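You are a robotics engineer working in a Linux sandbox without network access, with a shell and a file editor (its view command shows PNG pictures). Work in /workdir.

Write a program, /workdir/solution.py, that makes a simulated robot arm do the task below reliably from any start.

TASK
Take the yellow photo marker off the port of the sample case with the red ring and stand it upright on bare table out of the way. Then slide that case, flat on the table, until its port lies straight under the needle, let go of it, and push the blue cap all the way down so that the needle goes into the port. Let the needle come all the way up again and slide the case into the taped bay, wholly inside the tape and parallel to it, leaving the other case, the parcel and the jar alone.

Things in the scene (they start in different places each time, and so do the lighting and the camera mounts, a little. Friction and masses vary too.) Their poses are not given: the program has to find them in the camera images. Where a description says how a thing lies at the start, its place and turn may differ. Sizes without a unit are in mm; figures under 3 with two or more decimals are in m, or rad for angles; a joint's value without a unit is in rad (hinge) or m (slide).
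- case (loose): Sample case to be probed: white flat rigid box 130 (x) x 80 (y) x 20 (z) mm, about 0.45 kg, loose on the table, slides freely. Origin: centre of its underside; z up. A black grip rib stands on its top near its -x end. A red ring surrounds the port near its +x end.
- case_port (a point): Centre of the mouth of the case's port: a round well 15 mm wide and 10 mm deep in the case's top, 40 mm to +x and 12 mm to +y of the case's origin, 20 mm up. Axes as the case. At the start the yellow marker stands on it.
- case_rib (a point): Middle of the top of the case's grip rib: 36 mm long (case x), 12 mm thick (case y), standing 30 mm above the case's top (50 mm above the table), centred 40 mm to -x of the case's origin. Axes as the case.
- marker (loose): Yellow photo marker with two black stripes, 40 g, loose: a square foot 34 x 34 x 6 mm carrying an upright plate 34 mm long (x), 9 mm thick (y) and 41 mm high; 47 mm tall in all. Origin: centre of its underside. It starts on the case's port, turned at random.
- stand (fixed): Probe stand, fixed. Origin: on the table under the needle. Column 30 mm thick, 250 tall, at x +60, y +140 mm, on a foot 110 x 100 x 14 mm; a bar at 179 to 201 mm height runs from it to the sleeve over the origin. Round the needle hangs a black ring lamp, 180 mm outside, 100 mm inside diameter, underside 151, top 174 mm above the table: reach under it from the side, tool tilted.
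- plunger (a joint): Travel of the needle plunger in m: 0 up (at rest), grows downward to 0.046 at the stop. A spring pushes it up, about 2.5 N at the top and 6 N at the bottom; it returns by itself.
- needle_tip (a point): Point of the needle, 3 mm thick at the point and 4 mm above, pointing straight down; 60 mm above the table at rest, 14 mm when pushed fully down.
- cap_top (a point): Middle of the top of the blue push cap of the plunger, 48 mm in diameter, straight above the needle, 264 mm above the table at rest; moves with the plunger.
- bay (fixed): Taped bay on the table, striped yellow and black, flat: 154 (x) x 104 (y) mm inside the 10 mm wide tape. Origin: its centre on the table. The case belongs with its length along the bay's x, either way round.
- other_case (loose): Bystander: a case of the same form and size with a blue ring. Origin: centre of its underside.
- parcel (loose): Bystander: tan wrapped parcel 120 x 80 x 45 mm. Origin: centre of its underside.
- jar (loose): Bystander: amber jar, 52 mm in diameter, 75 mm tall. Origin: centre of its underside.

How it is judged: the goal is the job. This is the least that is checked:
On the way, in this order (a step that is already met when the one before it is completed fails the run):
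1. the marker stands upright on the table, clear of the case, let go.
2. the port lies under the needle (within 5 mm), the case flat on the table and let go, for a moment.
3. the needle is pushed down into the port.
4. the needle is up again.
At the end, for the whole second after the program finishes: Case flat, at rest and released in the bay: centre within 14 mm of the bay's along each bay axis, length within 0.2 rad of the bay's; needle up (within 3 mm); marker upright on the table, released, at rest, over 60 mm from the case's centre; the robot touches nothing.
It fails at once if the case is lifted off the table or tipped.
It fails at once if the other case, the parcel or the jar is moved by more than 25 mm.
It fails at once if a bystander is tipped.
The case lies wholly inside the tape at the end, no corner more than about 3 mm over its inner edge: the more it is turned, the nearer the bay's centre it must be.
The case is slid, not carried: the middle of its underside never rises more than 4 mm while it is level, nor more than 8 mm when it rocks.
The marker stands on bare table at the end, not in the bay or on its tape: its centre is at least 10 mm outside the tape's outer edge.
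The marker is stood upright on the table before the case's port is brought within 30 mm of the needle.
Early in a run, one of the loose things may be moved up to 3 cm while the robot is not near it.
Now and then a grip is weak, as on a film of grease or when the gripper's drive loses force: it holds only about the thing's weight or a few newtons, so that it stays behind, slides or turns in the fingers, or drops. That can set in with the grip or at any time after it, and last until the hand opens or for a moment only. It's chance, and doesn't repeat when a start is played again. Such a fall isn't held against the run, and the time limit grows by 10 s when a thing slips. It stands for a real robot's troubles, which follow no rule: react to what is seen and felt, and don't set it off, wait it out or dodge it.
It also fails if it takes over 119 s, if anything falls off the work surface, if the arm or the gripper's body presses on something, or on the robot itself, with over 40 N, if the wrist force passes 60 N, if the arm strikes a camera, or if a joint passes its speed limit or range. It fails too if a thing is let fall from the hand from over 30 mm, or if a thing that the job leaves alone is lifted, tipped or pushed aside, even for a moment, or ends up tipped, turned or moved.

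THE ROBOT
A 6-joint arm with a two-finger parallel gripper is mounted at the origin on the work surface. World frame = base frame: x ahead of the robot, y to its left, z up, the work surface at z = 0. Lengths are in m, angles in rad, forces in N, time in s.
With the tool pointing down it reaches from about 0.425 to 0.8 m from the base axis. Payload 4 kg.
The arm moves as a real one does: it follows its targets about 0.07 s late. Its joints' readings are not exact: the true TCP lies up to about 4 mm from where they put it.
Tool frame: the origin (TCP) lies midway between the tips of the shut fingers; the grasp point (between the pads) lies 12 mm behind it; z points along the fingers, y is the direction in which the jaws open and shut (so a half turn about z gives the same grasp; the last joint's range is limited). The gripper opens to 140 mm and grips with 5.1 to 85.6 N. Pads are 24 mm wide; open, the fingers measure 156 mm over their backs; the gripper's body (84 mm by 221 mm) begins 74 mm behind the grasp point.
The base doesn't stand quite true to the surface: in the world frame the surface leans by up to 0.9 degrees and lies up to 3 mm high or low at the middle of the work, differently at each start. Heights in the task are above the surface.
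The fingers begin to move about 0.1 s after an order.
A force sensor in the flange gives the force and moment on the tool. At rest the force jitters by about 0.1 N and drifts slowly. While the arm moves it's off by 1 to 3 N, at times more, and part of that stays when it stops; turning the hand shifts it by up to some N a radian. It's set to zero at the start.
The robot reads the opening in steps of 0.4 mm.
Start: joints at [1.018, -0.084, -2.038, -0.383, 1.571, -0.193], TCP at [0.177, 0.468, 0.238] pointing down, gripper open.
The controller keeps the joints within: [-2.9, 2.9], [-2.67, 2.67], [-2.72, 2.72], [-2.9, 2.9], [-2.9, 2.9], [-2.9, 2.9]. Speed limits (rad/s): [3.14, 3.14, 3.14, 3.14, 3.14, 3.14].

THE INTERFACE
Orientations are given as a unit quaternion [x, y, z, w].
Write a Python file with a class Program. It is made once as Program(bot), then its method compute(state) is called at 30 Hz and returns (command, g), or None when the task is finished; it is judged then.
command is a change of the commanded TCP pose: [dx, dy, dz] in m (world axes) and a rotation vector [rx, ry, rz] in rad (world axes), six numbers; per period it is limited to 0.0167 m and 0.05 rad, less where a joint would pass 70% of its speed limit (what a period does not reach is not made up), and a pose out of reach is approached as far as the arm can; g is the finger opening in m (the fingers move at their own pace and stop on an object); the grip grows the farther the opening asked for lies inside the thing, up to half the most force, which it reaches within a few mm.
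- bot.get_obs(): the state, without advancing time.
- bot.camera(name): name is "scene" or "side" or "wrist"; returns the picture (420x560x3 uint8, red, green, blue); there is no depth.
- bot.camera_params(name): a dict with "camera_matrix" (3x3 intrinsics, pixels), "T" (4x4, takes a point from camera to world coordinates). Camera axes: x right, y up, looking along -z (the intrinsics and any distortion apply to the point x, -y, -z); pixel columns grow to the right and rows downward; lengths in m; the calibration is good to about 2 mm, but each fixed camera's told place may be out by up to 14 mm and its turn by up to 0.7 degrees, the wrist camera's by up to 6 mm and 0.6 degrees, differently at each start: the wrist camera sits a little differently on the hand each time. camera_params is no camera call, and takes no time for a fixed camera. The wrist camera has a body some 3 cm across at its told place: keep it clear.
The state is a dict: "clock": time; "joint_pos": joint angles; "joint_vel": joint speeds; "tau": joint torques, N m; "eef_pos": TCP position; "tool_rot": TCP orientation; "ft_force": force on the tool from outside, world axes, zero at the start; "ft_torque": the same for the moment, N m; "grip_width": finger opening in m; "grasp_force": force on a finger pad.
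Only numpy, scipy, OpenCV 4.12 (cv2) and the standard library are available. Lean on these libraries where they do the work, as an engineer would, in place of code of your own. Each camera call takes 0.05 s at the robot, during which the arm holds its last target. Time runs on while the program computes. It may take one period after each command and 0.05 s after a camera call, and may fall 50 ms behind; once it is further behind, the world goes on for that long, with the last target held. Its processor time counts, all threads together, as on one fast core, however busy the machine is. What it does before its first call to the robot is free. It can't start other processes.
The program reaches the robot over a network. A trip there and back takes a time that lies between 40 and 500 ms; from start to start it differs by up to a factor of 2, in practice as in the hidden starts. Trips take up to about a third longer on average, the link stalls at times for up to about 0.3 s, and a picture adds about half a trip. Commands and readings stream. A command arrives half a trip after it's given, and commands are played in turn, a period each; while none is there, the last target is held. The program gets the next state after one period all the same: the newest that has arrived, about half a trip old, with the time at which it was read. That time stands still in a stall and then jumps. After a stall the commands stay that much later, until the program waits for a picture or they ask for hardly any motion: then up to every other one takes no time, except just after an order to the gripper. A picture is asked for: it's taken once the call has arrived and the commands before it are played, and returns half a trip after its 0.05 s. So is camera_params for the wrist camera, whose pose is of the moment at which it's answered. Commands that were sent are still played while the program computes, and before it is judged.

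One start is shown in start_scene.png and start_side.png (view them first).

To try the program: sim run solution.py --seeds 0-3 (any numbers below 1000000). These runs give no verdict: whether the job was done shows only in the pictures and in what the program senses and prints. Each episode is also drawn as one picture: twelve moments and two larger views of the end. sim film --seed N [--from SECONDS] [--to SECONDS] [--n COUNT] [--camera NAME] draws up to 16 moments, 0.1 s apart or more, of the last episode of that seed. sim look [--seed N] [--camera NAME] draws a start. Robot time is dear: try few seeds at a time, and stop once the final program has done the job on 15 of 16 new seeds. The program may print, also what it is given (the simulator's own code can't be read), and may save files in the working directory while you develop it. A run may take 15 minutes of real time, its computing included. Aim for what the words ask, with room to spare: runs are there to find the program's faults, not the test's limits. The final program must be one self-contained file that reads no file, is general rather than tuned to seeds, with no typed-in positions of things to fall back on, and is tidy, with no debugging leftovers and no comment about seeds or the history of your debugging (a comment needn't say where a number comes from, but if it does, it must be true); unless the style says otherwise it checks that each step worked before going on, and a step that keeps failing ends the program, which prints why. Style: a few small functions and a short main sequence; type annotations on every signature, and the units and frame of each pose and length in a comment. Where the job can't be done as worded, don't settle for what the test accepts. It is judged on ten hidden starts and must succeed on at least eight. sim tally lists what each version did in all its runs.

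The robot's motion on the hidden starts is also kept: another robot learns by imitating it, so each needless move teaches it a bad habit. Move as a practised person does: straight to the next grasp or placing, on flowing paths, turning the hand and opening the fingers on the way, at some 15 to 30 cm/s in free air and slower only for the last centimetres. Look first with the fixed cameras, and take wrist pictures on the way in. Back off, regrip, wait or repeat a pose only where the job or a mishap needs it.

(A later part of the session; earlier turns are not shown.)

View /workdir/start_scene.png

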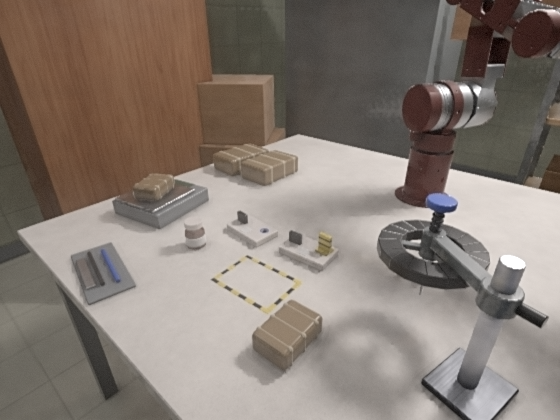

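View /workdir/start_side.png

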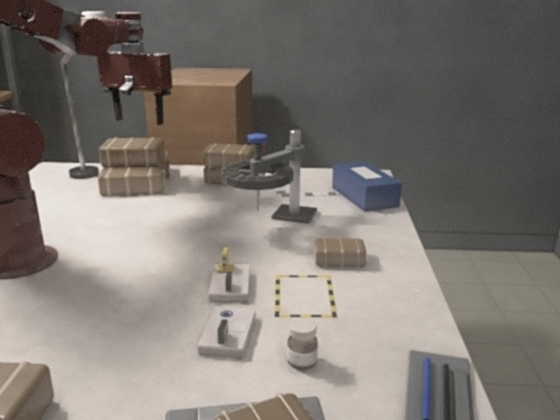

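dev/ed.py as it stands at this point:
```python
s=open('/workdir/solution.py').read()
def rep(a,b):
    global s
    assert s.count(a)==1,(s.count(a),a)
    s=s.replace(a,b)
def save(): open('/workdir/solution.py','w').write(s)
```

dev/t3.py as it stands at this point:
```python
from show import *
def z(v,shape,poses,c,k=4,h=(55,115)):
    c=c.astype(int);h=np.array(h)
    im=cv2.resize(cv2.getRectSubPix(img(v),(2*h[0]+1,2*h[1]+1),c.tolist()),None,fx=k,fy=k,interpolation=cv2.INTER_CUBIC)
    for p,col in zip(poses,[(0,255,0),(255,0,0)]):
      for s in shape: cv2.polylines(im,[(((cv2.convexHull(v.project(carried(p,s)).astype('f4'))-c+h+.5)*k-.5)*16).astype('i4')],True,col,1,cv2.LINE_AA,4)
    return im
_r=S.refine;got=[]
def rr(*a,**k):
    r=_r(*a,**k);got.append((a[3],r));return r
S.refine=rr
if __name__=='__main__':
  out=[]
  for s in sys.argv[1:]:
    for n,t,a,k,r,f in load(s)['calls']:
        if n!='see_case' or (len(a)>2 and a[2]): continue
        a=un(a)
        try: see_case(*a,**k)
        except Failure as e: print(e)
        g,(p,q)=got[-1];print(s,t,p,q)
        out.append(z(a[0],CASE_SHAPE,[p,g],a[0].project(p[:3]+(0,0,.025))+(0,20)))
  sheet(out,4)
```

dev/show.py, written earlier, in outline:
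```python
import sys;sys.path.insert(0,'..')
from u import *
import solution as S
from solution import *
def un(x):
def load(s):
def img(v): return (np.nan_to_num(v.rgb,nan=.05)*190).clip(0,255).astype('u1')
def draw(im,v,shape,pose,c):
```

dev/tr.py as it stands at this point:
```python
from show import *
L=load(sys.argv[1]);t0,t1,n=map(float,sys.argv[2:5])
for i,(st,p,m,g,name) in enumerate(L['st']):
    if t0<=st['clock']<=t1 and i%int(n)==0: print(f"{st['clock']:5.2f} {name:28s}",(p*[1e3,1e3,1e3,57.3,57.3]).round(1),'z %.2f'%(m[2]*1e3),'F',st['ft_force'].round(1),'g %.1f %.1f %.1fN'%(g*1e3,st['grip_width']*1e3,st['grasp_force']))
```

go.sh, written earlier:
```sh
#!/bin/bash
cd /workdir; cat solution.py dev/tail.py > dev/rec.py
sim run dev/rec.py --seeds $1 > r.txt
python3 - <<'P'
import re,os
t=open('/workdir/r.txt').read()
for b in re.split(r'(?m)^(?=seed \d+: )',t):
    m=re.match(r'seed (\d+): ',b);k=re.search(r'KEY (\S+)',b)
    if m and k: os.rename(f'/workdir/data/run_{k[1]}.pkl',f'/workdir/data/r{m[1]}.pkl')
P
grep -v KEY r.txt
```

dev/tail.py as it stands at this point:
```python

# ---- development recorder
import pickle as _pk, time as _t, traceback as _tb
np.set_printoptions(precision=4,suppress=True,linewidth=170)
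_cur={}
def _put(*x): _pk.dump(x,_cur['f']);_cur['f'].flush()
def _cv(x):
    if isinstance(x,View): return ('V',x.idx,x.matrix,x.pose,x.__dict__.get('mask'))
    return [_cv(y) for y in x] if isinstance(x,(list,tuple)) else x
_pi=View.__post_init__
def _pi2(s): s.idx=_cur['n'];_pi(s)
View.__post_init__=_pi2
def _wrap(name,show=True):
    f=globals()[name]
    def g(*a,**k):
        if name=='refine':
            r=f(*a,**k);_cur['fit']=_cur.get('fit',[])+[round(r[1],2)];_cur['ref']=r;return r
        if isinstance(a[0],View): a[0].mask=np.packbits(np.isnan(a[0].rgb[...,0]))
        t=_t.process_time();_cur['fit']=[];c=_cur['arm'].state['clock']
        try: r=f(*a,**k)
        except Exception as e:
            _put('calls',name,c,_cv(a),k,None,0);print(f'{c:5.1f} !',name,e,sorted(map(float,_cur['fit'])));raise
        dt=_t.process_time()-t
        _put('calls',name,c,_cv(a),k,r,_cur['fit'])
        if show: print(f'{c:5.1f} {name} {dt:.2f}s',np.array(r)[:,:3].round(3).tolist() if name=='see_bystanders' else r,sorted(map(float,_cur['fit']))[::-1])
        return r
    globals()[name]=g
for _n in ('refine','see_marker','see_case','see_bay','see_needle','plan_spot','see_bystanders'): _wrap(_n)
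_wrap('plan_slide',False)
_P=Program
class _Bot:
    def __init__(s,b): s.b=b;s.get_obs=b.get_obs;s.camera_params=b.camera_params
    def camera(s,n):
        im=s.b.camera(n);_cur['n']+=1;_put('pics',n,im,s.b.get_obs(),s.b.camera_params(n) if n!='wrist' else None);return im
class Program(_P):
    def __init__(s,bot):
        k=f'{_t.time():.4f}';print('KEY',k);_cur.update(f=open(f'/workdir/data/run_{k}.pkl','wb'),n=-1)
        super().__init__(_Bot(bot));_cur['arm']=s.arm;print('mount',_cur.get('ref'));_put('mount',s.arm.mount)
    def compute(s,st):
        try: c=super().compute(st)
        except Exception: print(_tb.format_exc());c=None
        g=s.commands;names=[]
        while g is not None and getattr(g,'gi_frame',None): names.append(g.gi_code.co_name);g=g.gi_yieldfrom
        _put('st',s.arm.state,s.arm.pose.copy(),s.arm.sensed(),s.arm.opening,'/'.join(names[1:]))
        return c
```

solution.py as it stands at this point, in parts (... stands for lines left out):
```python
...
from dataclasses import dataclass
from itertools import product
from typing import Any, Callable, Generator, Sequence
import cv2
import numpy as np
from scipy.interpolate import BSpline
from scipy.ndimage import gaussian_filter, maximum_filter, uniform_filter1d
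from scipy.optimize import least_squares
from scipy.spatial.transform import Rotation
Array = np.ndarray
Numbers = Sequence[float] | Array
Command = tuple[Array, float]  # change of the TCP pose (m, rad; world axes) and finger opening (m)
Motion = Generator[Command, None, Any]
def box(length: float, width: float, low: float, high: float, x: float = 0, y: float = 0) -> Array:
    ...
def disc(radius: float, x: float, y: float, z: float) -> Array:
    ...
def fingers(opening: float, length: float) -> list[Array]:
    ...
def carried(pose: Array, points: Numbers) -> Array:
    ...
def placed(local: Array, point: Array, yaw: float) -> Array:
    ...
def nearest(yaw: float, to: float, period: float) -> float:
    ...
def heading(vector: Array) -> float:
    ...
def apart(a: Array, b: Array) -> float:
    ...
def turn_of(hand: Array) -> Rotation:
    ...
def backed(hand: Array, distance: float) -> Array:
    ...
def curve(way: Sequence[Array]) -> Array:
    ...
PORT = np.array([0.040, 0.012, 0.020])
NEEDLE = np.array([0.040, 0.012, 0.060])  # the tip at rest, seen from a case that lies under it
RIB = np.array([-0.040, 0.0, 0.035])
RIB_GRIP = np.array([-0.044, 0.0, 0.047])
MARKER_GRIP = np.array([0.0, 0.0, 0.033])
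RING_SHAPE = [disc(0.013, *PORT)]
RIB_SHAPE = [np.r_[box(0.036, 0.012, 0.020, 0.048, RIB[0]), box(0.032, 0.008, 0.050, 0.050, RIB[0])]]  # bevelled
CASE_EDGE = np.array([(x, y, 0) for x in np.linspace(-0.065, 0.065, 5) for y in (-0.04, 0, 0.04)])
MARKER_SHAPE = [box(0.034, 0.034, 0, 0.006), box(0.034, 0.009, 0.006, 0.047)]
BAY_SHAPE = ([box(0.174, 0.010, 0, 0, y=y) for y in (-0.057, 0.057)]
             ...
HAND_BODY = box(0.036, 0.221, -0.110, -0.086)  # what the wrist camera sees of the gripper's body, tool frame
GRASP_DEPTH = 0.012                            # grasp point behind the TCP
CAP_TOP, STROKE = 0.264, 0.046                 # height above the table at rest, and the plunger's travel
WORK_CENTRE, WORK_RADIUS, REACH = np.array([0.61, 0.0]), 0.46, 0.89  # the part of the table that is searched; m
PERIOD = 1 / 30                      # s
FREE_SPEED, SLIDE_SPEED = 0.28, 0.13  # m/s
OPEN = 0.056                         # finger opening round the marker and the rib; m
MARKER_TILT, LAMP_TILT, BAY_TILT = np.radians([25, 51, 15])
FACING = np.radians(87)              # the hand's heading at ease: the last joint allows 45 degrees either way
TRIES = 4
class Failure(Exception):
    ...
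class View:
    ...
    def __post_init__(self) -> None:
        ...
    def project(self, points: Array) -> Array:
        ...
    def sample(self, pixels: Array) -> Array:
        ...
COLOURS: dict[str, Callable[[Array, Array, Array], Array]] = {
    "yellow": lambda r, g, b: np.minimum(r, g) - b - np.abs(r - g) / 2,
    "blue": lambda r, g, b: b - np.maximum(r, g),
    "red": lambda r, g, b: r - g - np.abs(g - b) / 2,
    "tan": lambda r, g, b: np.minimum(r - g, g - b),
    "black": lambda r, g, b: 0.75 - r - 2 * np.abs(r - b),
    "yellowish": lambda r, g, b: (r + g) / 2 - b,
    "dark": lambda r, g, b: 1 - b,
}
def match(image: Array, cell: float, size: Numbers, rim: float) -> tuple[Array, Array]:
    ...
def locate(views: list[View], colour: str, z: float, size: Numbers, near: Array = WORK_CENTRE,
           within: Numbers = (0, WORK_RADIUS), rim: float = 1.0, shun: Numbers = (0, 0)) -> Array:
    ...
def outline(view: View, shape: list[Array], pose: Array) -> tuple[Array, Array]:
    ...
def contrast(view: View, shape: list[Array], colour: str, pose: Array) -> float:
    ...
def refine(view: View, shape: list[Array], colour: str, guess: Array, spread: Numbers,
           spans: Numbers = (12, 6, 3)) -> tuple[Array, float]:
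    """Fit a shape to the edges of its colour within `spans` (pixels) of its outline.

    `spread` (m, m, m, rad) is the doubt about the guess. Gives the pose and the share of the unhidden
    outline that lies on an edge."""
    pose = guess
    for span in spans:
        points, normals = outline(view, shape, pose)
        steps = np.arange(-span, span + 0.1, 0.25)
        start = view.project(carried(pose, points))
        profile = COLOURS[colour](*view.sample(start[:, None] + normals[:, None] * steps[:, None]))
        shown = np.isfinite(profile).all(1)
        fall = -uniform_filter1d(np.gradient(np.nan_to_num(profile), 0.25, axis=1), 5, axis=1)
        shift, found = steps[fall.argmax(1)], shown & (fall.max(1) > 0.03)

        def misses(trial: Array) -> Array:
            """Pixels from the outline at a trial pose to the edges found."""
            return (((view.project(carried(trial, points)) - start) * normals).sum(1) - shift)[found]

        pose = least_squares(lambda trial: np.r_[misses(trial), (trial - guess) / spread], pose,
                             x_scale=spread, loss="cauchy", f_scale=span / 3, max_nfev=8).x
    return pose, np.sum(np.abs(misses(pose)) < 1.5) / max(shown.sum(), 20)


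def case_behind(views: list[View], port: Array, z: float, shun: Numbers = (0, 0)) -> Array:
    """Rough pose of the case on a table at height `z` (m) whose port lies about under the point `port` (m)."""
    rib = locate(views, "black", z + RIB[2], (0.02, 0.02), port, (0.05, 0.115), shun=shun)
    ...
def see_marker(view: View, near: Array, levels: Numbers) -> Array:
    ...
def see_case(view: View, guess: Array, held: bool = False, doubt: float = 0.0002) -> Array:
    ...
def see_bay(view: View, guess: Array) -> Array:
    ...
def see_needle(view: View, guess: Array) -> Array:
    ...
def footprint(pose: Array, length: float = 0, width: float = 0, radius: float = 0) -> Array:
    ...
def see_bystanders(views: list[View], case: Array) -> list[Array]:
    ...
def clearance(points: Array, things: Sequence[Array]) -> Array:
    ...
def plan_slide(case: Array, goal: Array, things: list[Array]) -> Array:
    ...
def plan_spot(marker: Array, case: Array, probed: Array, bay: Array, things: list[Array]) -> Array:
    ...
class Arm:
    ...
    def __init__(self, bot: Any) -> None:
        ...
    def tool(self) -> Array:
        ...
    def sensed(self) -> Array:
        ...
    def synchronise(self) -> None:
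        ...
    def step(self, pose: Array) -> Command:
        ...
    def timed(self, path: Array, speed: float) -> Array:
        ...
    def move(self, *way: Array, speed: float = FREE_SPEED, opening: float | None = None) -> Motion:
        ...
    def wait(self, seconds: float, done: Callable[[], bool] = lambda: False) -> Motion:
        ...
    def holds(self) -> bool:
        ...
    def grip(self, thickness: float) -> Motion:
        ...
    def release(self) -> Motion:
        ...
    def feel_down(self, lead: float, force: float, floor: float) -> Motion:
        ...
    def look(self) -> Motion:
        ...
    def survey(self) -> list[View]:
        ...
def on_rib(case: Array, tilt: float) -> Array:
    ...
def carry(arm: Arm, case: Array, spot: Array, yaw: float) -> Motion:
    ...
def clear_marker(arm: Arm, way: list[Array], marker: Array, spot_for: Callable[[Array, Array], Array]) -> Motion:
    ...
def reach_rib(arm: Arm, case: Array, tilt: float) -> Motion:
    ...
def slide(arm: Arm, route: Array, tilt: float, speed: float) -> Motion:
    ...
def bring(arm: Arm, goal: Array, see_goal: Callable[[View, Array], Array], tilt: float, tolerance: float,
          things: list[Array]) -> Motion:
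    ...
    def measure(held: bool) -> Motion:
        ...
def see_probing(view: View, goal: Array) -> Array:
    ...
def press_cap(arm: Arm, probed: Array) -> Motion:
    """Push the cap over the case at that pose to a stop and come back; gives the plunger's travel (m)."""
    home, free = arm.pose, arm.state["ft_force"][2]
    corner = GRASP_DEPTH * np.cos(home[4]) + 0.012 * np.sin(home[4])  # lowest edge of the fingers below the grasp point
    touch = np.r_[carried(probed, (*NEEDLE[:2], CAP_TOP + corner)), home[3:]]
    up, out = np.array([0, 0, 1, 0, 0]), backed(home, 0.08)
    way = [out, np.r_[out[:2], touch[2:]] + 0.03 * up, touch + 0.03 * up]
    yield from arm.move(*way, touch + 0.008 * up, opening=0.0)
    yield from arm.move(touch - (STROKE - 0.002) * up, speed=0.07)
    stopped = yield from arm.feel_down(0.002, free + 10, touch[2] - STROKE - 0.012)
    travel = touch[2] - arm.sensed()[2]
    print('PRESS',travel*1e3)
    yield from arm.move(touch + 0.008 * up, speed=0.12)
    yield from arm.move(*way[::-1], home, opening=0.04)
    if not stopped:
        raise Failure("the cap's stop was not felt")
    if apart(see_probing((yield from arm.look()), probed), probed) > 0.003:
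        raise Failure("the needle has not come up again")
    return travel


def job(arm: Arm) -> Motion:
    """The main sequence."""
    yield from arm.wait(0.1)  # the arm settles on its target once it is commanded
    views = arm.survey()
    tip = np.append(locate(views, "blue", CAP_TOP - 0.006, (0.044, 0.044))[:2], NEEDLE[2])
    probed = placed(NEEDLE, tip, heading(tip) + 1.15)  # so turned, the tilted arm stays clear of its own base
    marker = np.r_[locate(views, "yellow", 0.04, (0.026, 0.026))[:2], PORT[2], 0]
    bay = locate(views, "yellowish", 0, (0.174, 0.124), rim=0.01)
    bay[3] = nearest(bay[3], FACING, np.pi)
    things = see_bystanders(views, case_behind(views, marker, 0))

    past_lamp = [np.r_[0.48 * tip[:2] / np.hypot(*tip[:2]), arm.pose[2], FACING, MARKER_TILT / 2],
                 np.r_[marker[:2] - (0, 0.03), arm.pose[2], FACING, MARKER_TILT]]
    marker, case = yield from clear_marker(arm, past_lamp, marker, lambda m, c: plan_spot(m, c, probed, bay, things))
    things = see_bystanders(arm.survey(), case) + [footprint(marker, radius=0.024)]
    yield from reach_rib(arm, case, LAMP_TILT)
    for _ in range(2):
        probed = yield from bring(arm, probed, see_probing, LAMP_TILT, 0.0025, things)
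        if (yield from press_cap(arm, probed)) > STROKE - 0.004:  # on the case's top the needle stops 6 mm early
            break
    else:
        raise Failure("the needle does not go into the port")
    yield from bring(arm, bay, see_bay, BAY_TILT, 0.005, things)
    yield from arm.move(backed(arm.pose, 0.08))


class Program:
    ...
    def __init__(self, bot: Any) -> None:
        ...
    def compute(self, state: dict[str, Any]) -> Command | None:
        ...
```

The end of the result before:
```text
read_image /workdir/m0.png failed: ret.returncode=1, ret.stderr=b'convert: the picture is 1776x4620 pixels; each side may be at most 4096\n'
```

```bash
cd /workdir/dev; python3 - <<'E'
from ed import *
rep('''        pose = least_squares(lambda trial: np.r_[misses(trial), (trial - guess) / spread], pose,
                             x_scale=spread, loss="cauchy", f_scale=span / 3, max_nfev=8).x
''','''        soft = span / 2  # edges farther off than this pull little
        pose = least_squares(lambda trial: np.r_[soft * np.arctan(misses(trial) / soft), (trial - guess) / spread],
                             pose, x_scale=spread, max_nfev=8).x
''')
rep('(STROKE - 0.002)','(STROKE - 0.003)')
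rep('> STROKE - 0.004:','> STROKE - 0.005:')
rep("    print('PRESS',travel*1e3)\n","")
save()
E
cat >> tail.py <<'E'
_pc=press_cap
def press_cap(arm,probed):
    r=yield from _pc(arm,probed);print('PRESS %.1f'%(r*1e3));return r
_fd=Arm.feel_down
def _fd2(s,*a):
    r=yield from _fd(s,*a)
    print(f"{s.state['clock']:5.1f} felt",r,'z %.1f'%(s.sensed()[2]*1e3))
    if s.pose[2]>.2 and __import__('os').path.exists('/workdir/dev/CHECK'): s.bot.camera('scene');s.bot.camera('side')
    return r
Arm.feel_down=_fd2
E
touch CHECK; python3 t3.py 2 3 | tail -7; ./go.sh 5-8
cat > t5.py <<'E'
from show import *
out=[]
for s in sys.argv[1:]:
    L=load(s);tip=[c[4] for c in L['calls'] if c[0]=='see_needle'][-1]
    for n,im,st,p in [x for x in L['pics'] if x[0]!='wrist'][4:6]:
        c=proj(p,tip-(0,0,.03))
        out.append(cv2.resize(cv2.getRectSubPix(im,(50,50),c.tolist()),None,fx=8,fy=8,interpolation=cv2.INTER_CUBIC))
sheet(out,4)
E
python3 t5.py 5 6 7 8
```

View /workdir/m0.png

```text
2 18.8917 [ 0.5981  0.1678 -0.0017  1.4989] 0.8412698412698413
2 32.1417 [ 0.6881 -0.1144 -0.004   1.4863] 0.8888888888888888
3 13.6833 [ 0.537  -0.1061 -0.0081  1.2353] 1.0
3 20.0417 [ 0.564   0.1851 -0.0072  1.5322] 1.0
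3 34.9083 [ 0.521  -0.2823 -0.01    1.6529] 0.8888888888888888
3 36.1417 [ 0.5212 -0.2823 -0.0105  1.6532] 1.0
3 39.4333 [ 0.52   -0.2766 -0.0148  1.6532] 0.8
seed 5: ran (37.47 s, 0.52 s of it while the program computed)
  peaks (forces smoothed over 0.04 s; joint_speed as a share of its limit): {'wrist_N': 16.47, 'joint_speed': 0.53}
  printed:
    mount (array([0.0045, 0.0013, 0.0008, 0.0022]), np.float64(0.6428571428571429))
      1.5 see_bystanders 0.12s [[0.519, -0.305, 0.907], [0.765, 0.087, 0.0], [0.738, -0.392, 0.0]] []
      5.5 see_marker 0.17s [ 0.4494 -0.0574  0.0199  0.7763] [0.82, 0.77, 0.72, 0.67, 0.64, 0.17]
      5.5 plan_spot 0.04s [0.4194 0.1126] []
     10.0 felt True z 36.0
     10.8 see_marker 0.21s [ 0.421   0.1128 -0.      1.5146] [0.95, 0.95, 0.55, 0.23, 0.23, 0.22]
     11.7 see_bystanders 0.09s [[0.519, -0.305, 0.907], [0.765, 0.086, 0.0], [0.738, -0.392, 0.0]] []
     14.0 see_case 0.10s [ 0.4485 -0.0978 -0.003   1.215 ] [1.0, 0.98]
     18.4 see_case 0.03s [ 0.5715  0.1175 -0.0013  1.4284] [1.0]
     18.4 see_needle 0.02s [0.5874 0.1869 0.0587] []
     20.3 see_case 0.12s [ 0.5954  0.147  -0.001   1.4585] [1.0, 0.85]
     20.3 see_needle 0.01s [0.5874 0.1878 0.059 ] []
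     24.9 felt True z 234.8
     29.1 see_needle 0.02s [0.5866 0.1867 0.059 ] []
    PRESS 45.1
     33.3 see_case 0.05s [ 0.6552 -0.1044 -0.0056  1.5604] [0.88]
     33.3 see_bay 0.20s [ 0.6769 -0.1174 -0.0052  1.5801] [0.52]
     35.1 see_case 0.18s [ 0.677  -0.117  -0.0066  1.5826] [0.88, 0.83]
     35.1 see_bay 0.21s [ 0.6769 -0.1178 -0.0049  1.5851] [0.99]
seed 6: ran (36.19 s, 0.58 s of it while the program computed)
  peaks (forces smoothed over 0.04 s; joint_speed as a share of its limit): {'wrist_N': 19.2, 'joint_speed': 0.49}
  printed:
    mount (array([-0.0002,  0.0015, -0.0061, -0.0063]), np.float64(0.8235294117647058))
      1.4 see_bystanders 0.09s [[0.493, -0.24, 1.154], [0.74, 0.02, 0.0], [0.726, -0.329, 0.0]] []
      5.3 see_marker 0.16s [ 0.5216 -0.0122  0.02    2.0878] [0.86, 0.86, 0.86, 0.66, 0.59, 0.59]
      5.3 plan_spot 0.04s [0.4316 0.0678] []
      9.7 felt True z 35.3
     10.5 see_marker 0.17s [0.4326 0.0681 0.     1.523 ] [0.81, 0.79, 0.51, 0.24, 0.23, 0.18]
     11.3 see_bystanders 0.11s [[0.493, -0.24, 1.157], [0.772, 0.054, 0.0], [0.725, -0.326, 0.0]] []
     13.5 see_case 0.10s [ 0.5338 -0.0505 -0.0005  1.5509] [1.0, 0.98]
     17.7 see_case 0.03s [ 0.585   0.1798 -0.0004  1.552 ] [0.92]
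     17.7 see_needle 0.01s [0.5729 0.2495 0.0596] []
     19.4 see_case 0.12s [ 0.5853  0.2096 -0.0005  1.5679] [1.0, 0.91]
     19.4 see_needle 0.01s [0.5732 0.2492 0.0595] []
     23.5 felt True z 236.4
     27.7 see_needle 0.02s [0.572  0.2486 0.0595] []
    PRESS 44.0
     32.1 see_case 0.05s [ 0.6578 -0.1021 -0.004   1.5695] [0.9]
     32.1 see_bay 0.21s [ 0.6696 -0.1242 -0.0022  1.5564] [0.6]
     33.9 see_case 0.17s [ 0.6704 -0.1245 -0.0045  1.5664] [0.88, 0.8]
     33.9 see_bay 0.18s [ 0.6697 -0.1236 -0.0019  1.5544] [1.0]
seed 7: ran (36.13 s, 0.52 s of it while the program computed)
  peaks (forces smoothed over 0.04 s; joint_speed as a share of its limit): {'wrist_N': 10.3, 'joint_speed': 0.5}
  printed:
    mount (array([-0.0002, -0.0011, -0.0039, -0.0018]), np.float64(0.7128712871287128))
      1.1 see_bystanders 0.13s [[0.707, -0.097, 1.826], [0.749, 0.115, 0.0], [0.646, -0.323, 0.0]] []
      4.9 see_marker 0.16s [ 0.5068 -0.0351  0.02    1.211 ] [0.84, 0.84, 0.84, 0.61, 0.61, 0.28]
      4.9 plan_spot 0.04s [0.4068 0.1449] []
      8.6 felt True z 35.4
      9.3 see_marker 0.16s [ 0.4073  0.1462 -0.0001  1.5219] [0.96, 0.71, 0.6, 0.26, 0.24, 0.19]
     10.0 see_bystanders 0.09s [[0.707, -0.097, 1.826], [0.749, 0.115, 0.0], [0.646, -0.323, 0.0]] []
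     12.5 see_case 0.14s [ 0.5203 -0.0723 -0.0043  1.5743] [1.0, 0.85]
     17.0 see_case 0.02s [ 0.5413  0.2102 -0.0014  1.6252] [0.96]
     17.0 see_needle 0.01s [0.5397 0.2775 0.0586] []
     18.7 see_case 0.11s [ 0.5546  0.2384 -0.0011  1.6364] [0.92, 0.75]
     18.7 see_needle 0.01s [0.5404 0.2762 0.0589] []
     22.7 felt True z 237.4
     26.6 see_needle 0.01s [0.5394 0.2757 0.0589] []
    PRESS 42.4
     32.1 see_case 0.03s [ 0.5031 -0.2531 -0.0056  1.4248] [0.88]
     32.1 see_bay 0.13s [ 0.512  -0.2837 -0.0057  1.4453] [0.62]
     33.8 see_case 0.12s [ 0.512  -0.284  -0.0068  1.4501] [0.92, 0.88]
     33.8 see_bay 0.14s [ 0.5116 -0.284  -0.0063  1.4481] [0.99]
seed 8: ran (38.18 s, 0.5 s of it while the program computed)
  peaks (forces smoothed over 0.04 s; joint_speed as a share of its limit): {'wrist_N': 15.83, 'joint_speed': 0.43}
  printed:
    mount (array([-0.0013, -0.0005, -0.0058,  0.02  ]), np.float64(0.696078431372549))
      1.5 see_bystanders 0.09s [[0.717, -0.156, 1.432], [0.756, 0.088, 0.0], [0.67, -0.334, 0.0]] []
      5.6 see_marker 0.16s [ 0.5115 -0.0835  0.0199  0.8433] [0.88, 0.88, 0.86, 0.81, 0.66, 0.63]
      5.6 plan_spot 0.04s [0.4315 0.0265] []
      9.9 felt True z 34.7
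     10.8 see_marker 0.18s [ 0.432   0.0291 -0.0002  1.5324] [0.86, 0.59, 0.31, 0.31, 0.26, 0.19]
     11.7 see_bystanders 0.09s [[0.717, -0.154, 1.433], [0.756, 0.088, 0.0], [0.67, -0.334, 0.0]] []
     13.9 see_case 0.10s [ 0.5127 -0.1198 -0.0064  1.2345] [1.0, 1.0]
     19.1 see_case 0.02s [ 0.5943  0.1961 -0.0074  1.5406] [0.92]
     19.1 see_needle 0.01s [0.5849 0.2692 0.0526] []
     21.0 see_case 0.11s [ 0.5975  0.2302 -0.0075  1.5732] [1.0, 0.86]
     21.0 see_needle 0.01s [0.5847 0.2712 0.0525] []
     24.3 felt True z 232.1
     28.5 see_needle 0.01s [0.5847 0.2709 0.0525] []
    PRESS 41.3
     34.3 see_case 0.04s [ 0.5112 -0.2782 -0.0094  1.4214] [0.9]
     34.3 see_bay 0.22s [ 0.5075 -0.2909 -0.0053  1.3916] [0.86]
     35.8 see_case 0.12s [ 0.5087 -0.2911 -0.0095  1.4114] [0.94, 0.83]
     35.8 see_bay 0.12s [ 0.5077 -0.2906 -0.0052  1.3908] [1.0]
seed 5 drawn, picture: /workdir/pics/film_31_5.png
seed 6 drawn, picture: /workdir/pics/film_31_6.png
seed 7 drawn, picture: /workdir/pics/film_31_7.png
seed 8 drawn, picture: /workdir/pics/film_31_8.png
4 run
```

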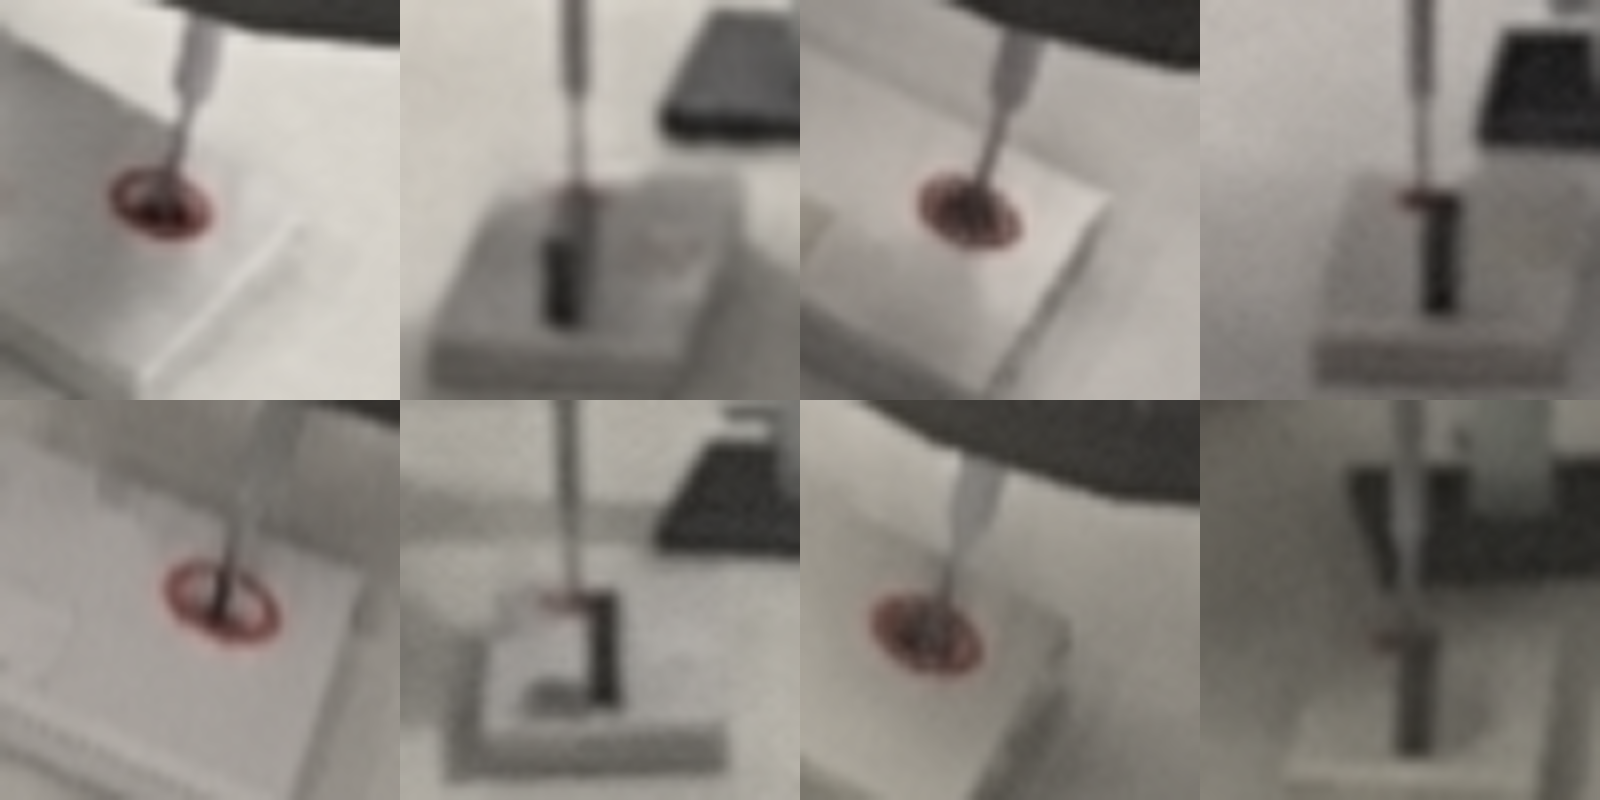

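```bash
cd /workdir/dev; python3 tr.py 7 18.6 18.9 3; python3 tr.py 7 21.2 24.6 2; echo;python3 tr.py 8 20.9 21.2 3; python3 tr.py 8 23.2 26 2; python3 tr.py 8 14.8 21 8
```

```text
18.76 press_cap/press_cap/move     [557.7 193.1  46.1  93.5  51. ] z 45.33 F [-0.6 -1.3  0.6] g 56.0 55.8 0.0N
18.85 press_cap/press_cap/move     [557.8 191.2  47.7  93.5  51. ] z 45.38 F [-0.2 -1.1  0.7] g 56.0 55.8 0.0N
21.30 press_cap/press_cap/move     [540.4 276.2 259.6  93.5  51. ] z 280.30 F [-0.4 -1.   3.9] g 0.0 0.4 1.3N
21.36 press_cap/press_cap/move     [540.4 276.2 255.   93.5  51. ] z 275.91 F [ 0.3 -1.   4. ] g 0.0 0.4 1.7N
21.43 press_cap/press_cap/move     [540.4 276.2 250.4  93.5  51. ] z 270.49 F [ 0.8 -1.4  4.4] g 0.0 0.4 1.9N
21.48 press_cap/press_cap/move     [540.4 276.2 245.9  93.5  51. ] z 267.64 F [-0.2 -1.3  5.1] g 0.0 0.4 2.0N
21.52 press_cap/press_cap/move     [540.4 276.2 241.8  93.5  51. ] z 264.17 F [ 1.5 -1.1  4.9] g 0.0 0.4 2.1N
21.62 press_cap/press_cap/move     [540.4 276.2 238.8  93.5  51. ] z 258.05 F [ 0.6 -0.2  4.7] g 0.0 0.4 2.4N
21.68 press_cap/press_cap/move     [540.4 276.2 237.3  93.5  51. ] z 254.49 F [ 1.9 -0.3  6.4] g 0.0 0.4 2.5N
21.72 press_cap/press_cap/move     [540.4 276.2 236.9  93.5  51. ] z 251.55 F [ 2.  -0.4  5.6] g 0.0 0.4 2.6N
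21.83 press_cap/press_cap/move     [540.4 276.2 236.8  93.5  51. ] z 243.87 F [2.2 0.6 6.8] g 0.0 0.4 2.9N
21.89 press_cap/press_cap/_fd2/feel_down [540.4 276.2 236.8  93.5  51. ] z 240.83 F [2.9 0.7 6.9] g 0.0 0.4 3.0N
21.96 press_cap/press_cap/_fd2/feel_down [540.4 276.2 236.7  93.5  51. ] z 238.67 F [2.9 1.1 6.1] g 0.0 0.4 3.0N
22.02 press_cap/press_cap/_fd2/feel_down [540.4 276.2 235.9  93.5  51. ] z 237.98 F [2.4 1.3 6.7] g 0.0 0.4 3.0N
22.02 press_cap/press_cap/_fd2/feel_down [540.4 276.2 235.9  93.5  51. ] z 237.98 F [2.4 1.3 6.7] g 0.0 0.4 3.0N
22.15 press_cap/press_cap/_fd2/feel_down [540.4 276.2 235.9  93.5  51. ] z 238.01 F [1.9 0.8 6.7] g 0.0 0.4 3.0N
22.23 press_cap/press_cap/_fd2/feel_down [540.4 276.2 235.9  93.5  51. ] z 238.03 F [1.2 0.8 6.7] g 0.0 0.4 3.0N
22.28 press_cap/press_cap/_fd2/feel_down [540.4 276.2 235.9  93.5  51. ] z 238.02 F [1.6 0.5 6.5] g 0.0 0.4 3.0N
22.36 press_cap/press_cap/_fd2/feel_down [540.4 276.2 235.7  93.5  51. ] z 237.84 F [0.8 0.3 7. ] g 0.0 0.4 3.1N
22.42 press_cap/press_cap/_fd2/feel_down [540.4 276.2 235.4  93.5  51. ] z 237.47 F [0.9 0.2 8.5] g 0.0 0.4 4.1N
22.50 press_cap/press_cap/_fd2/feel_down [540.4 276.2 235.4  93.5  51. ] z 237.53 F [ 0.  -0.4  7.9] g 0.0 0.4 3.5N
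22.57 press_cap/press_cap/_fd2/feel_down [540.4 276.2 235.4  93.5  51. ] z 237.51 F [-0.1  0.1  8.3] g 0.0 0.4 3.8N
22.62 press_cap/press_cap/_fd2/feel_down [540.4 276.2 235.3  93.5  51. ] z 237.49 F [-0.8 -0.4  8.7] g 0.0 0.4 3.9N
22.70 press_cap/press_cap/move     [540.4 276.2 235.3  93.5  51. ] z 237.41 F [-2.2 -1.5 10.5] g 0.0 0.4 5.1N
23.41 press_cap/press_cap/move     [540.4 276.2 235.9  93.5  51. ] z 237.41 F [-2.5 -1.6 10.6] g 0.0 0.4 5.0N
23.48 press_cap/press_cap/move     [540.4 276.2 238.8  93.5  51. ] z 237.41 F [-2.8 -1.7 10.5] g 0.0 0.4 5.0N
23.54 press_cap/press_cap/move     [540.4 276.2 244.6  93.5  51. ] z 237.41 F [-3.2 -1.3 10.5] g 0.0 0.4 5.0N
23.61 press_cap/press_cap/move     [540.4 276.2 252.3  93.5  51. ] z 237.41 F [-2.4 -1.6 10.5] g 0.0 0.4 5.0N
23.67 press_cap/press_cap/move     [540.4 276.2 260.3  93.5  51. ] z 237.50 F [ 1.5 -0.3  8.6] g 0.0 0.4 4.0N
23.74 press_cap/press_cap/move     [540.4 276.2 268.3  93.5  51. ] z 239.30 F [5.3 1.5 4.5] g 0.0 0.4 2.8N
23.80 press_cap/press_cap/move     [540.4 276.2 275.9  93.5  51. ] z 244.14 F [4.4 0.6 3.5] g 0.0 0.4 2.5N
23.88 press_cap/press_cap/move     [540.4 276.2 282.1  93.5  51. ] z 253.33 F [2.5 0.  5. ] g 0.0 0.4 2.2N
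23.94 press_cap/press_cap/move     [540.4 276.2 286.   93.5  51. ] z 261.49 F [1.  0.1 3.3] g 0.0 0.4 1.9N
23.99 press_cap/press_cap/move     [540.4 276.2 287.5  93.5  51. ] z 266.01 F [-0.3 -0.9  5. ] g 0.0 0.4 1.8N
24.04 press_cap/press_cap/move     [540.4 276.2 287.8  93.5  51. ] z 269.16 F [ 2.  -0.2  1.2] g 0.0 0.4 1.6N
24.14 press_cap/press_cap/move     [540.4 276.2 287.8  93.5  51. ] z 279.78 F [-1.9 -2.8  4. ] g 0.0 0.4 1.2N
24.19 press_cap/press_cap/move     [540.4 276.1 288.2  93.5  51. ] z 283.35 F [-1.  -2.2  3.8] g 0.0 0.4 1.1N
24.27 press_cap/press_cap/move     [540.4 275.6 290.4  93.5  51. ] z 285.44 F [-0.2 -0.9  0.9] g 0.0 0.4 0.0N
24.32 press_cap/press_cap/move     [540.9 272.4 295.   93.5  51. ] z 285.42 F [-0.4 -1.   0.4] g 0.0 0.4 0.0N
24.38 press_cap/press_cap/move     [542.1 264.1 300.8  93.5  51. ] z 285.31 F [-0.6 -1.   0.3] g 0.0 0.4 0.0N
24.48 press_cap/press_cap/move     [544.1 250.2 305.5  93.5  51. ] z 286.06 F [-0.5 -1.3 -0.3] g 0.0 0.4 0.0N
24.54 press_cap/press_cap/move     [546.6 233.1 308.3  93.5  51. ] z 288.11 F [-0.6 -0.7 -0.6] g 0.0 0.4 0.0N

21.00 press_cap/press_cap/move     [598.5 185.4  39.5  89.8  51. ] z 39.22 F [ 1.   0.2 -3.5] g 56.0 55.8 0.0N
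21.14 press_cap/press_cap/move     [598.5 184.5  40.3  89.8  51. ] z 39.40 F [ 1.5 -0.2 -3.4] g 56.0 55.8 0.0N
23.25 press_cap/press_cap/move     [584.7 271.2 277.8  89.8  51. ] z 282.55 F [ 1.2  0.8 -4.3] g 0.0 0.4 0.0N
23.32 press_cap/press_cap/move     [584.7 271.2 273.8  89.8  51. ] z 281.72 F [ 0.8 -0.9 -4.2] g 0.0 0.4 0.0N
23.39 press_cap/press_cap/move     [584.7 271.2 269.2  89.8  51. ] z 282.22 F [ 1.6 -0.4 -3.1] g 0.0 0.4 0.0N
23.45 press_cap/press_cap/move     [584.7 271.2 264.6  89.8  51. ] z 282.09 F [ 1.2 -0.1 -3.8] g 0.0 0.4 0.0N
23.50 press_cap/press_cap/move     [584.7 271.2 260.   89.8  51. ] z 281.80 F [ 1.9 -0.1 -2.9] g 0.0 0.4 0.0N
23.59 press_cap/press_cap/move     [584.7 271.2 255.4  89.8  51. ] z 278.83 F [ 0.9  0.3 -1.3] g 0.0 0.4 0.0N
23.66 press_cap/press_cap/move     [584.7 271.2 250.8  89.8  51. ] z 274.44 F [ 0.5 -1.   0.7] g 0.0 0.4 1.7N
23.73 press_cap/press_cap/move     [584.7 271.2 246.2  89.8  51. ] z 268.42 F [ 3.4  0.  -0.9] g 0.0 0.4 1.7N
23.80 press_cap/press_cap/move     [584.7 271.2 241.6  89.8  51. ] z 264.20 F [ 2.6 -1.   1. ] g 0.0 0.4 1.9N
23.85 press_cap/press_cap/move     [584.7 271.2 237.3  89.8  51. ] z 260.71 F [ 0.7 -1.6  0.2] g 0.0 0.4 2.1N
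23.93 press_cap/press_cap/move     [584.7 271.2 233.7  89.8  51. ] z 254.61 F [ 2.3 -1.5  1.5] g 0.0 0.4 2.3N
23.99 press_cap/press_cap/move     [584.7 271.2 231.4  89.8  51. ] z 250.54 F [ 1.3 -2.5  2. ] g 0.0 0.4 2.5N
24.05 press_cap/press_cap/move     [584.7 271.2 230.5  89.8  51. ] z 246.43 F [ 1.8 -2.6  1.6] g 0.0 0.4 2.6N
24.08 press_cap/press_cap/move     [584.7 271.2 230.3  89.8  51. ] z 244.11 F [ 1.3 -2.9  2.5] g 0.0 0.4 2.7N
24.15 press_cap/press_cap/_fd2/feel_down [584.7 271.2 230.3  89.8  51. ] z 240.04 F [ 1.  -2.7  2.8] g 0.0 0.4 2.8N
24.26 press_cap/press_cap/_fd2/feel_down [584.7 271.2 230.3  89.8  51. ] z 233.76 F [ 1.8 -1.8  2.2] g 0.0 0.4 3.1N
24.32 press_cap/press_cap/move     [584.7 271.2 230.4  89.8  51. ] z 232.09 F [-2.9 -5.   7.7] g 0.0 0.4 5.7N
25.13 press_cap/press_cap/move     [584.7 271.2 231.   89.8  51. ] z 232.07 F [-5.2 -6.1  8.6] g 0.0 0.4 5.9N
25.19 press_cap/press_cap/move     [584.7 271.2 233.8  89.8  51. ] z 232.07 F [-5.4 -6.   8.7] g 0.0 0.4 5.9N
25.26 press_cap/press_cap/move     [584.7 271.2 239.5  89.8  51. ] z 232.08 F [-5.4 -6.1  8.8] g 0.0 0.4 5.9N
25.33 press_cap/press_cap/move     [584.7 271.2 246.9  89.8  51. ] z 232.07 F [-5.3 -6.3  8.6] g 0.0 0.4 5.8N
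25.39 press_cap/press_cap/move     [584.7 271.2 254.6  89.8  51. ] z 232.07 F [-5.3 -6.3  8.5] g 0.0 0.4 5.9N
25.46 press_cap/press_cap/move     [584.7 271.2 262.3  89.8  51. ] z 232.21 F [-0.1 -2.9  4.3] g 0.0 0.4 3.9N
25.52 press_cap/press_cap/move     [584.7 271.2 269.7  89.8  51. ] z 232.57 F [ 5.4 -0.6  0.9] g 0.0 0.4 2.9N
25.60 press_cap/press_cap/move     [584.7 271.2 275.8  89.8  51. ] z 237.04 F [ 6.9 -0.6 -0.4] g 0.0 0.4 2.6N
25.66 press_cap/press_cap/move     [584.7 271.2 279.5  89.8  51. ] z 244.04 F [ 5.  -1.2  0.5] g 0.0 0.4 2.3N
25.72 press_cap/press_cap/move     [584.7 271.2 281.   89.8  51. ] z 251.30 F [ 4.4 -1.8  0.4] g 0.0 0.4 2.1N
25.77 press_cap/press_cap/move     [584.7 271.2 281.3  89.8  51. ] z 258.29 F [ 4.6 -0.7 -0.3] g 0.0 0.4 1.8N
25.87 press_cap/press_cap/move     [584.7 271.2 281.4  89.8  51. ] z 268.55 F [ 4.3 -1.3  0.1] g 0.0 0.4 1.4N
25.93 press_cap/press_cap/move     [584.7 271.2 281.8  89.8  51. ] z 274.20 F [ 3.2 -0.5 -0.5] g 0.0 0.4 1.2N
26.00 press_cap/press_cap/move     [584.8 270.6 283.9  89.8  51. ] z 279.08 F [ 1.9 -0.6 -1.7] g 0.0 0.4 0.0N
15.02 bring/grip/wait              [ 498.2 -161.4   40.6   70.7   51. ] z 41.50 F [ 0.1 -0.2 -2.9] g 11.5 33.9 0.0N
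15.29 bring/grip/wait              [ 498.2 -161.4   40.6   70.7   51. ] z 41.29 F [ 0.5  0.6 -3.1] g 11.5 13.1 0.0N
15.57 bring/slide                  [ 499.3 -159.2   40.7   70.9   51. ] z 41.22 F [-0.5  0.5 -0.2] g 11.5 12.0 20.0N
15.78 bring/slide                  [ 506.9 -134.8   40.7   72.3   51. ] z 41.21 F [-1.7  0.8  2.6] g 11.5 12.0 20.0N
16.06 bring/slide                  [ 516.8 -102.6   40.7   74.1   51. ] z 41.19 F [-0.6 -3.1  1.9] g 11.5 12.0 20.3N
16.31 bring/slide                  [526.8 -70.3  40.6  75.9  51. ] z 41.11 F [-0.5 -2.   1. ] g 11.5 12.0 20.1N
16.64 bring/slide                  [536.8 -38.   40.5  77.7  51. ] z 41.00 F [-0.3 -1.7 -0.8] g 11.5 12.0 20.1N
16.86 bring/slide                  [546.7  -5.8  40.4  79.5  51. ] z 40.91 F [ 0.2 -2.  -0.3] g 11.5 12.0 20.1N
17.18 bring/slide                  [556.7  26.5  40.3  81.3  51. ] z 40.78 F [ 0.9 -1.4  2. ] g 11.5 12.0 20.2N
17.44 bring/slide                  [566.6  58.8  40.2  83.1  51. ] z 40.67 F [ 0.2 -2.8  3. ] g 11.5 12.0 20.2N
17.60 bring/slide                  [576.6  91.   40.1  84.9  51. ] z 40.59 F [-0.9 -3.1  2.7] g 11.5 12.0 20.3N
17.93 bring/slide                  [586.5 123.2  40.   86.7  51. ] z 40.45 F [-4.4 -4.9  7.4] g 11.5 12.0 19.7N
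18.24 bring/slide                  [593.7 146.8  39.8  88.1  51. ] z 40.30 F [ 1.  -3.1  3.4] g 11.5 12.0 20.3N
18.49 bring/slide                  [595.1 151.2  39.7  88.3  51. ] z 40.17 F [-0.  -3.   4.3] g 11.5 12.0 20.3N
19.18 bring/slide                  [595.2 153.3  39.6  88.4  51. ] z 40.07 F [-0.7 -2.8  4.9] g 11.5 12.0 20.4N
19.43 bring/slide                  [596.5 165.6  39.6  88.9  51. ] z 40.08 F [-0.8 -3.7  5.3] g 11.5 12.0 20.4N
19.73 bring/slide                  [597.9 179.3  39.5  89.5  51. ] z 40.05 F [ 0.9 -2.3  4.4] g 11.5 12.0 20.5N
19.96 bring/slide                  [598.5 185.4  39.5  89.8  51. ] z 40.02 F [ 0.7 -3.1  4.3] g 11.5 12.0 20.5N
20.25 bring/release/wait           [598.5 185.4  39.5  89.8  51. ] z 39.98 F [ 1.8 -2.5  4.2] g 56.0 12.0 20.6N
```

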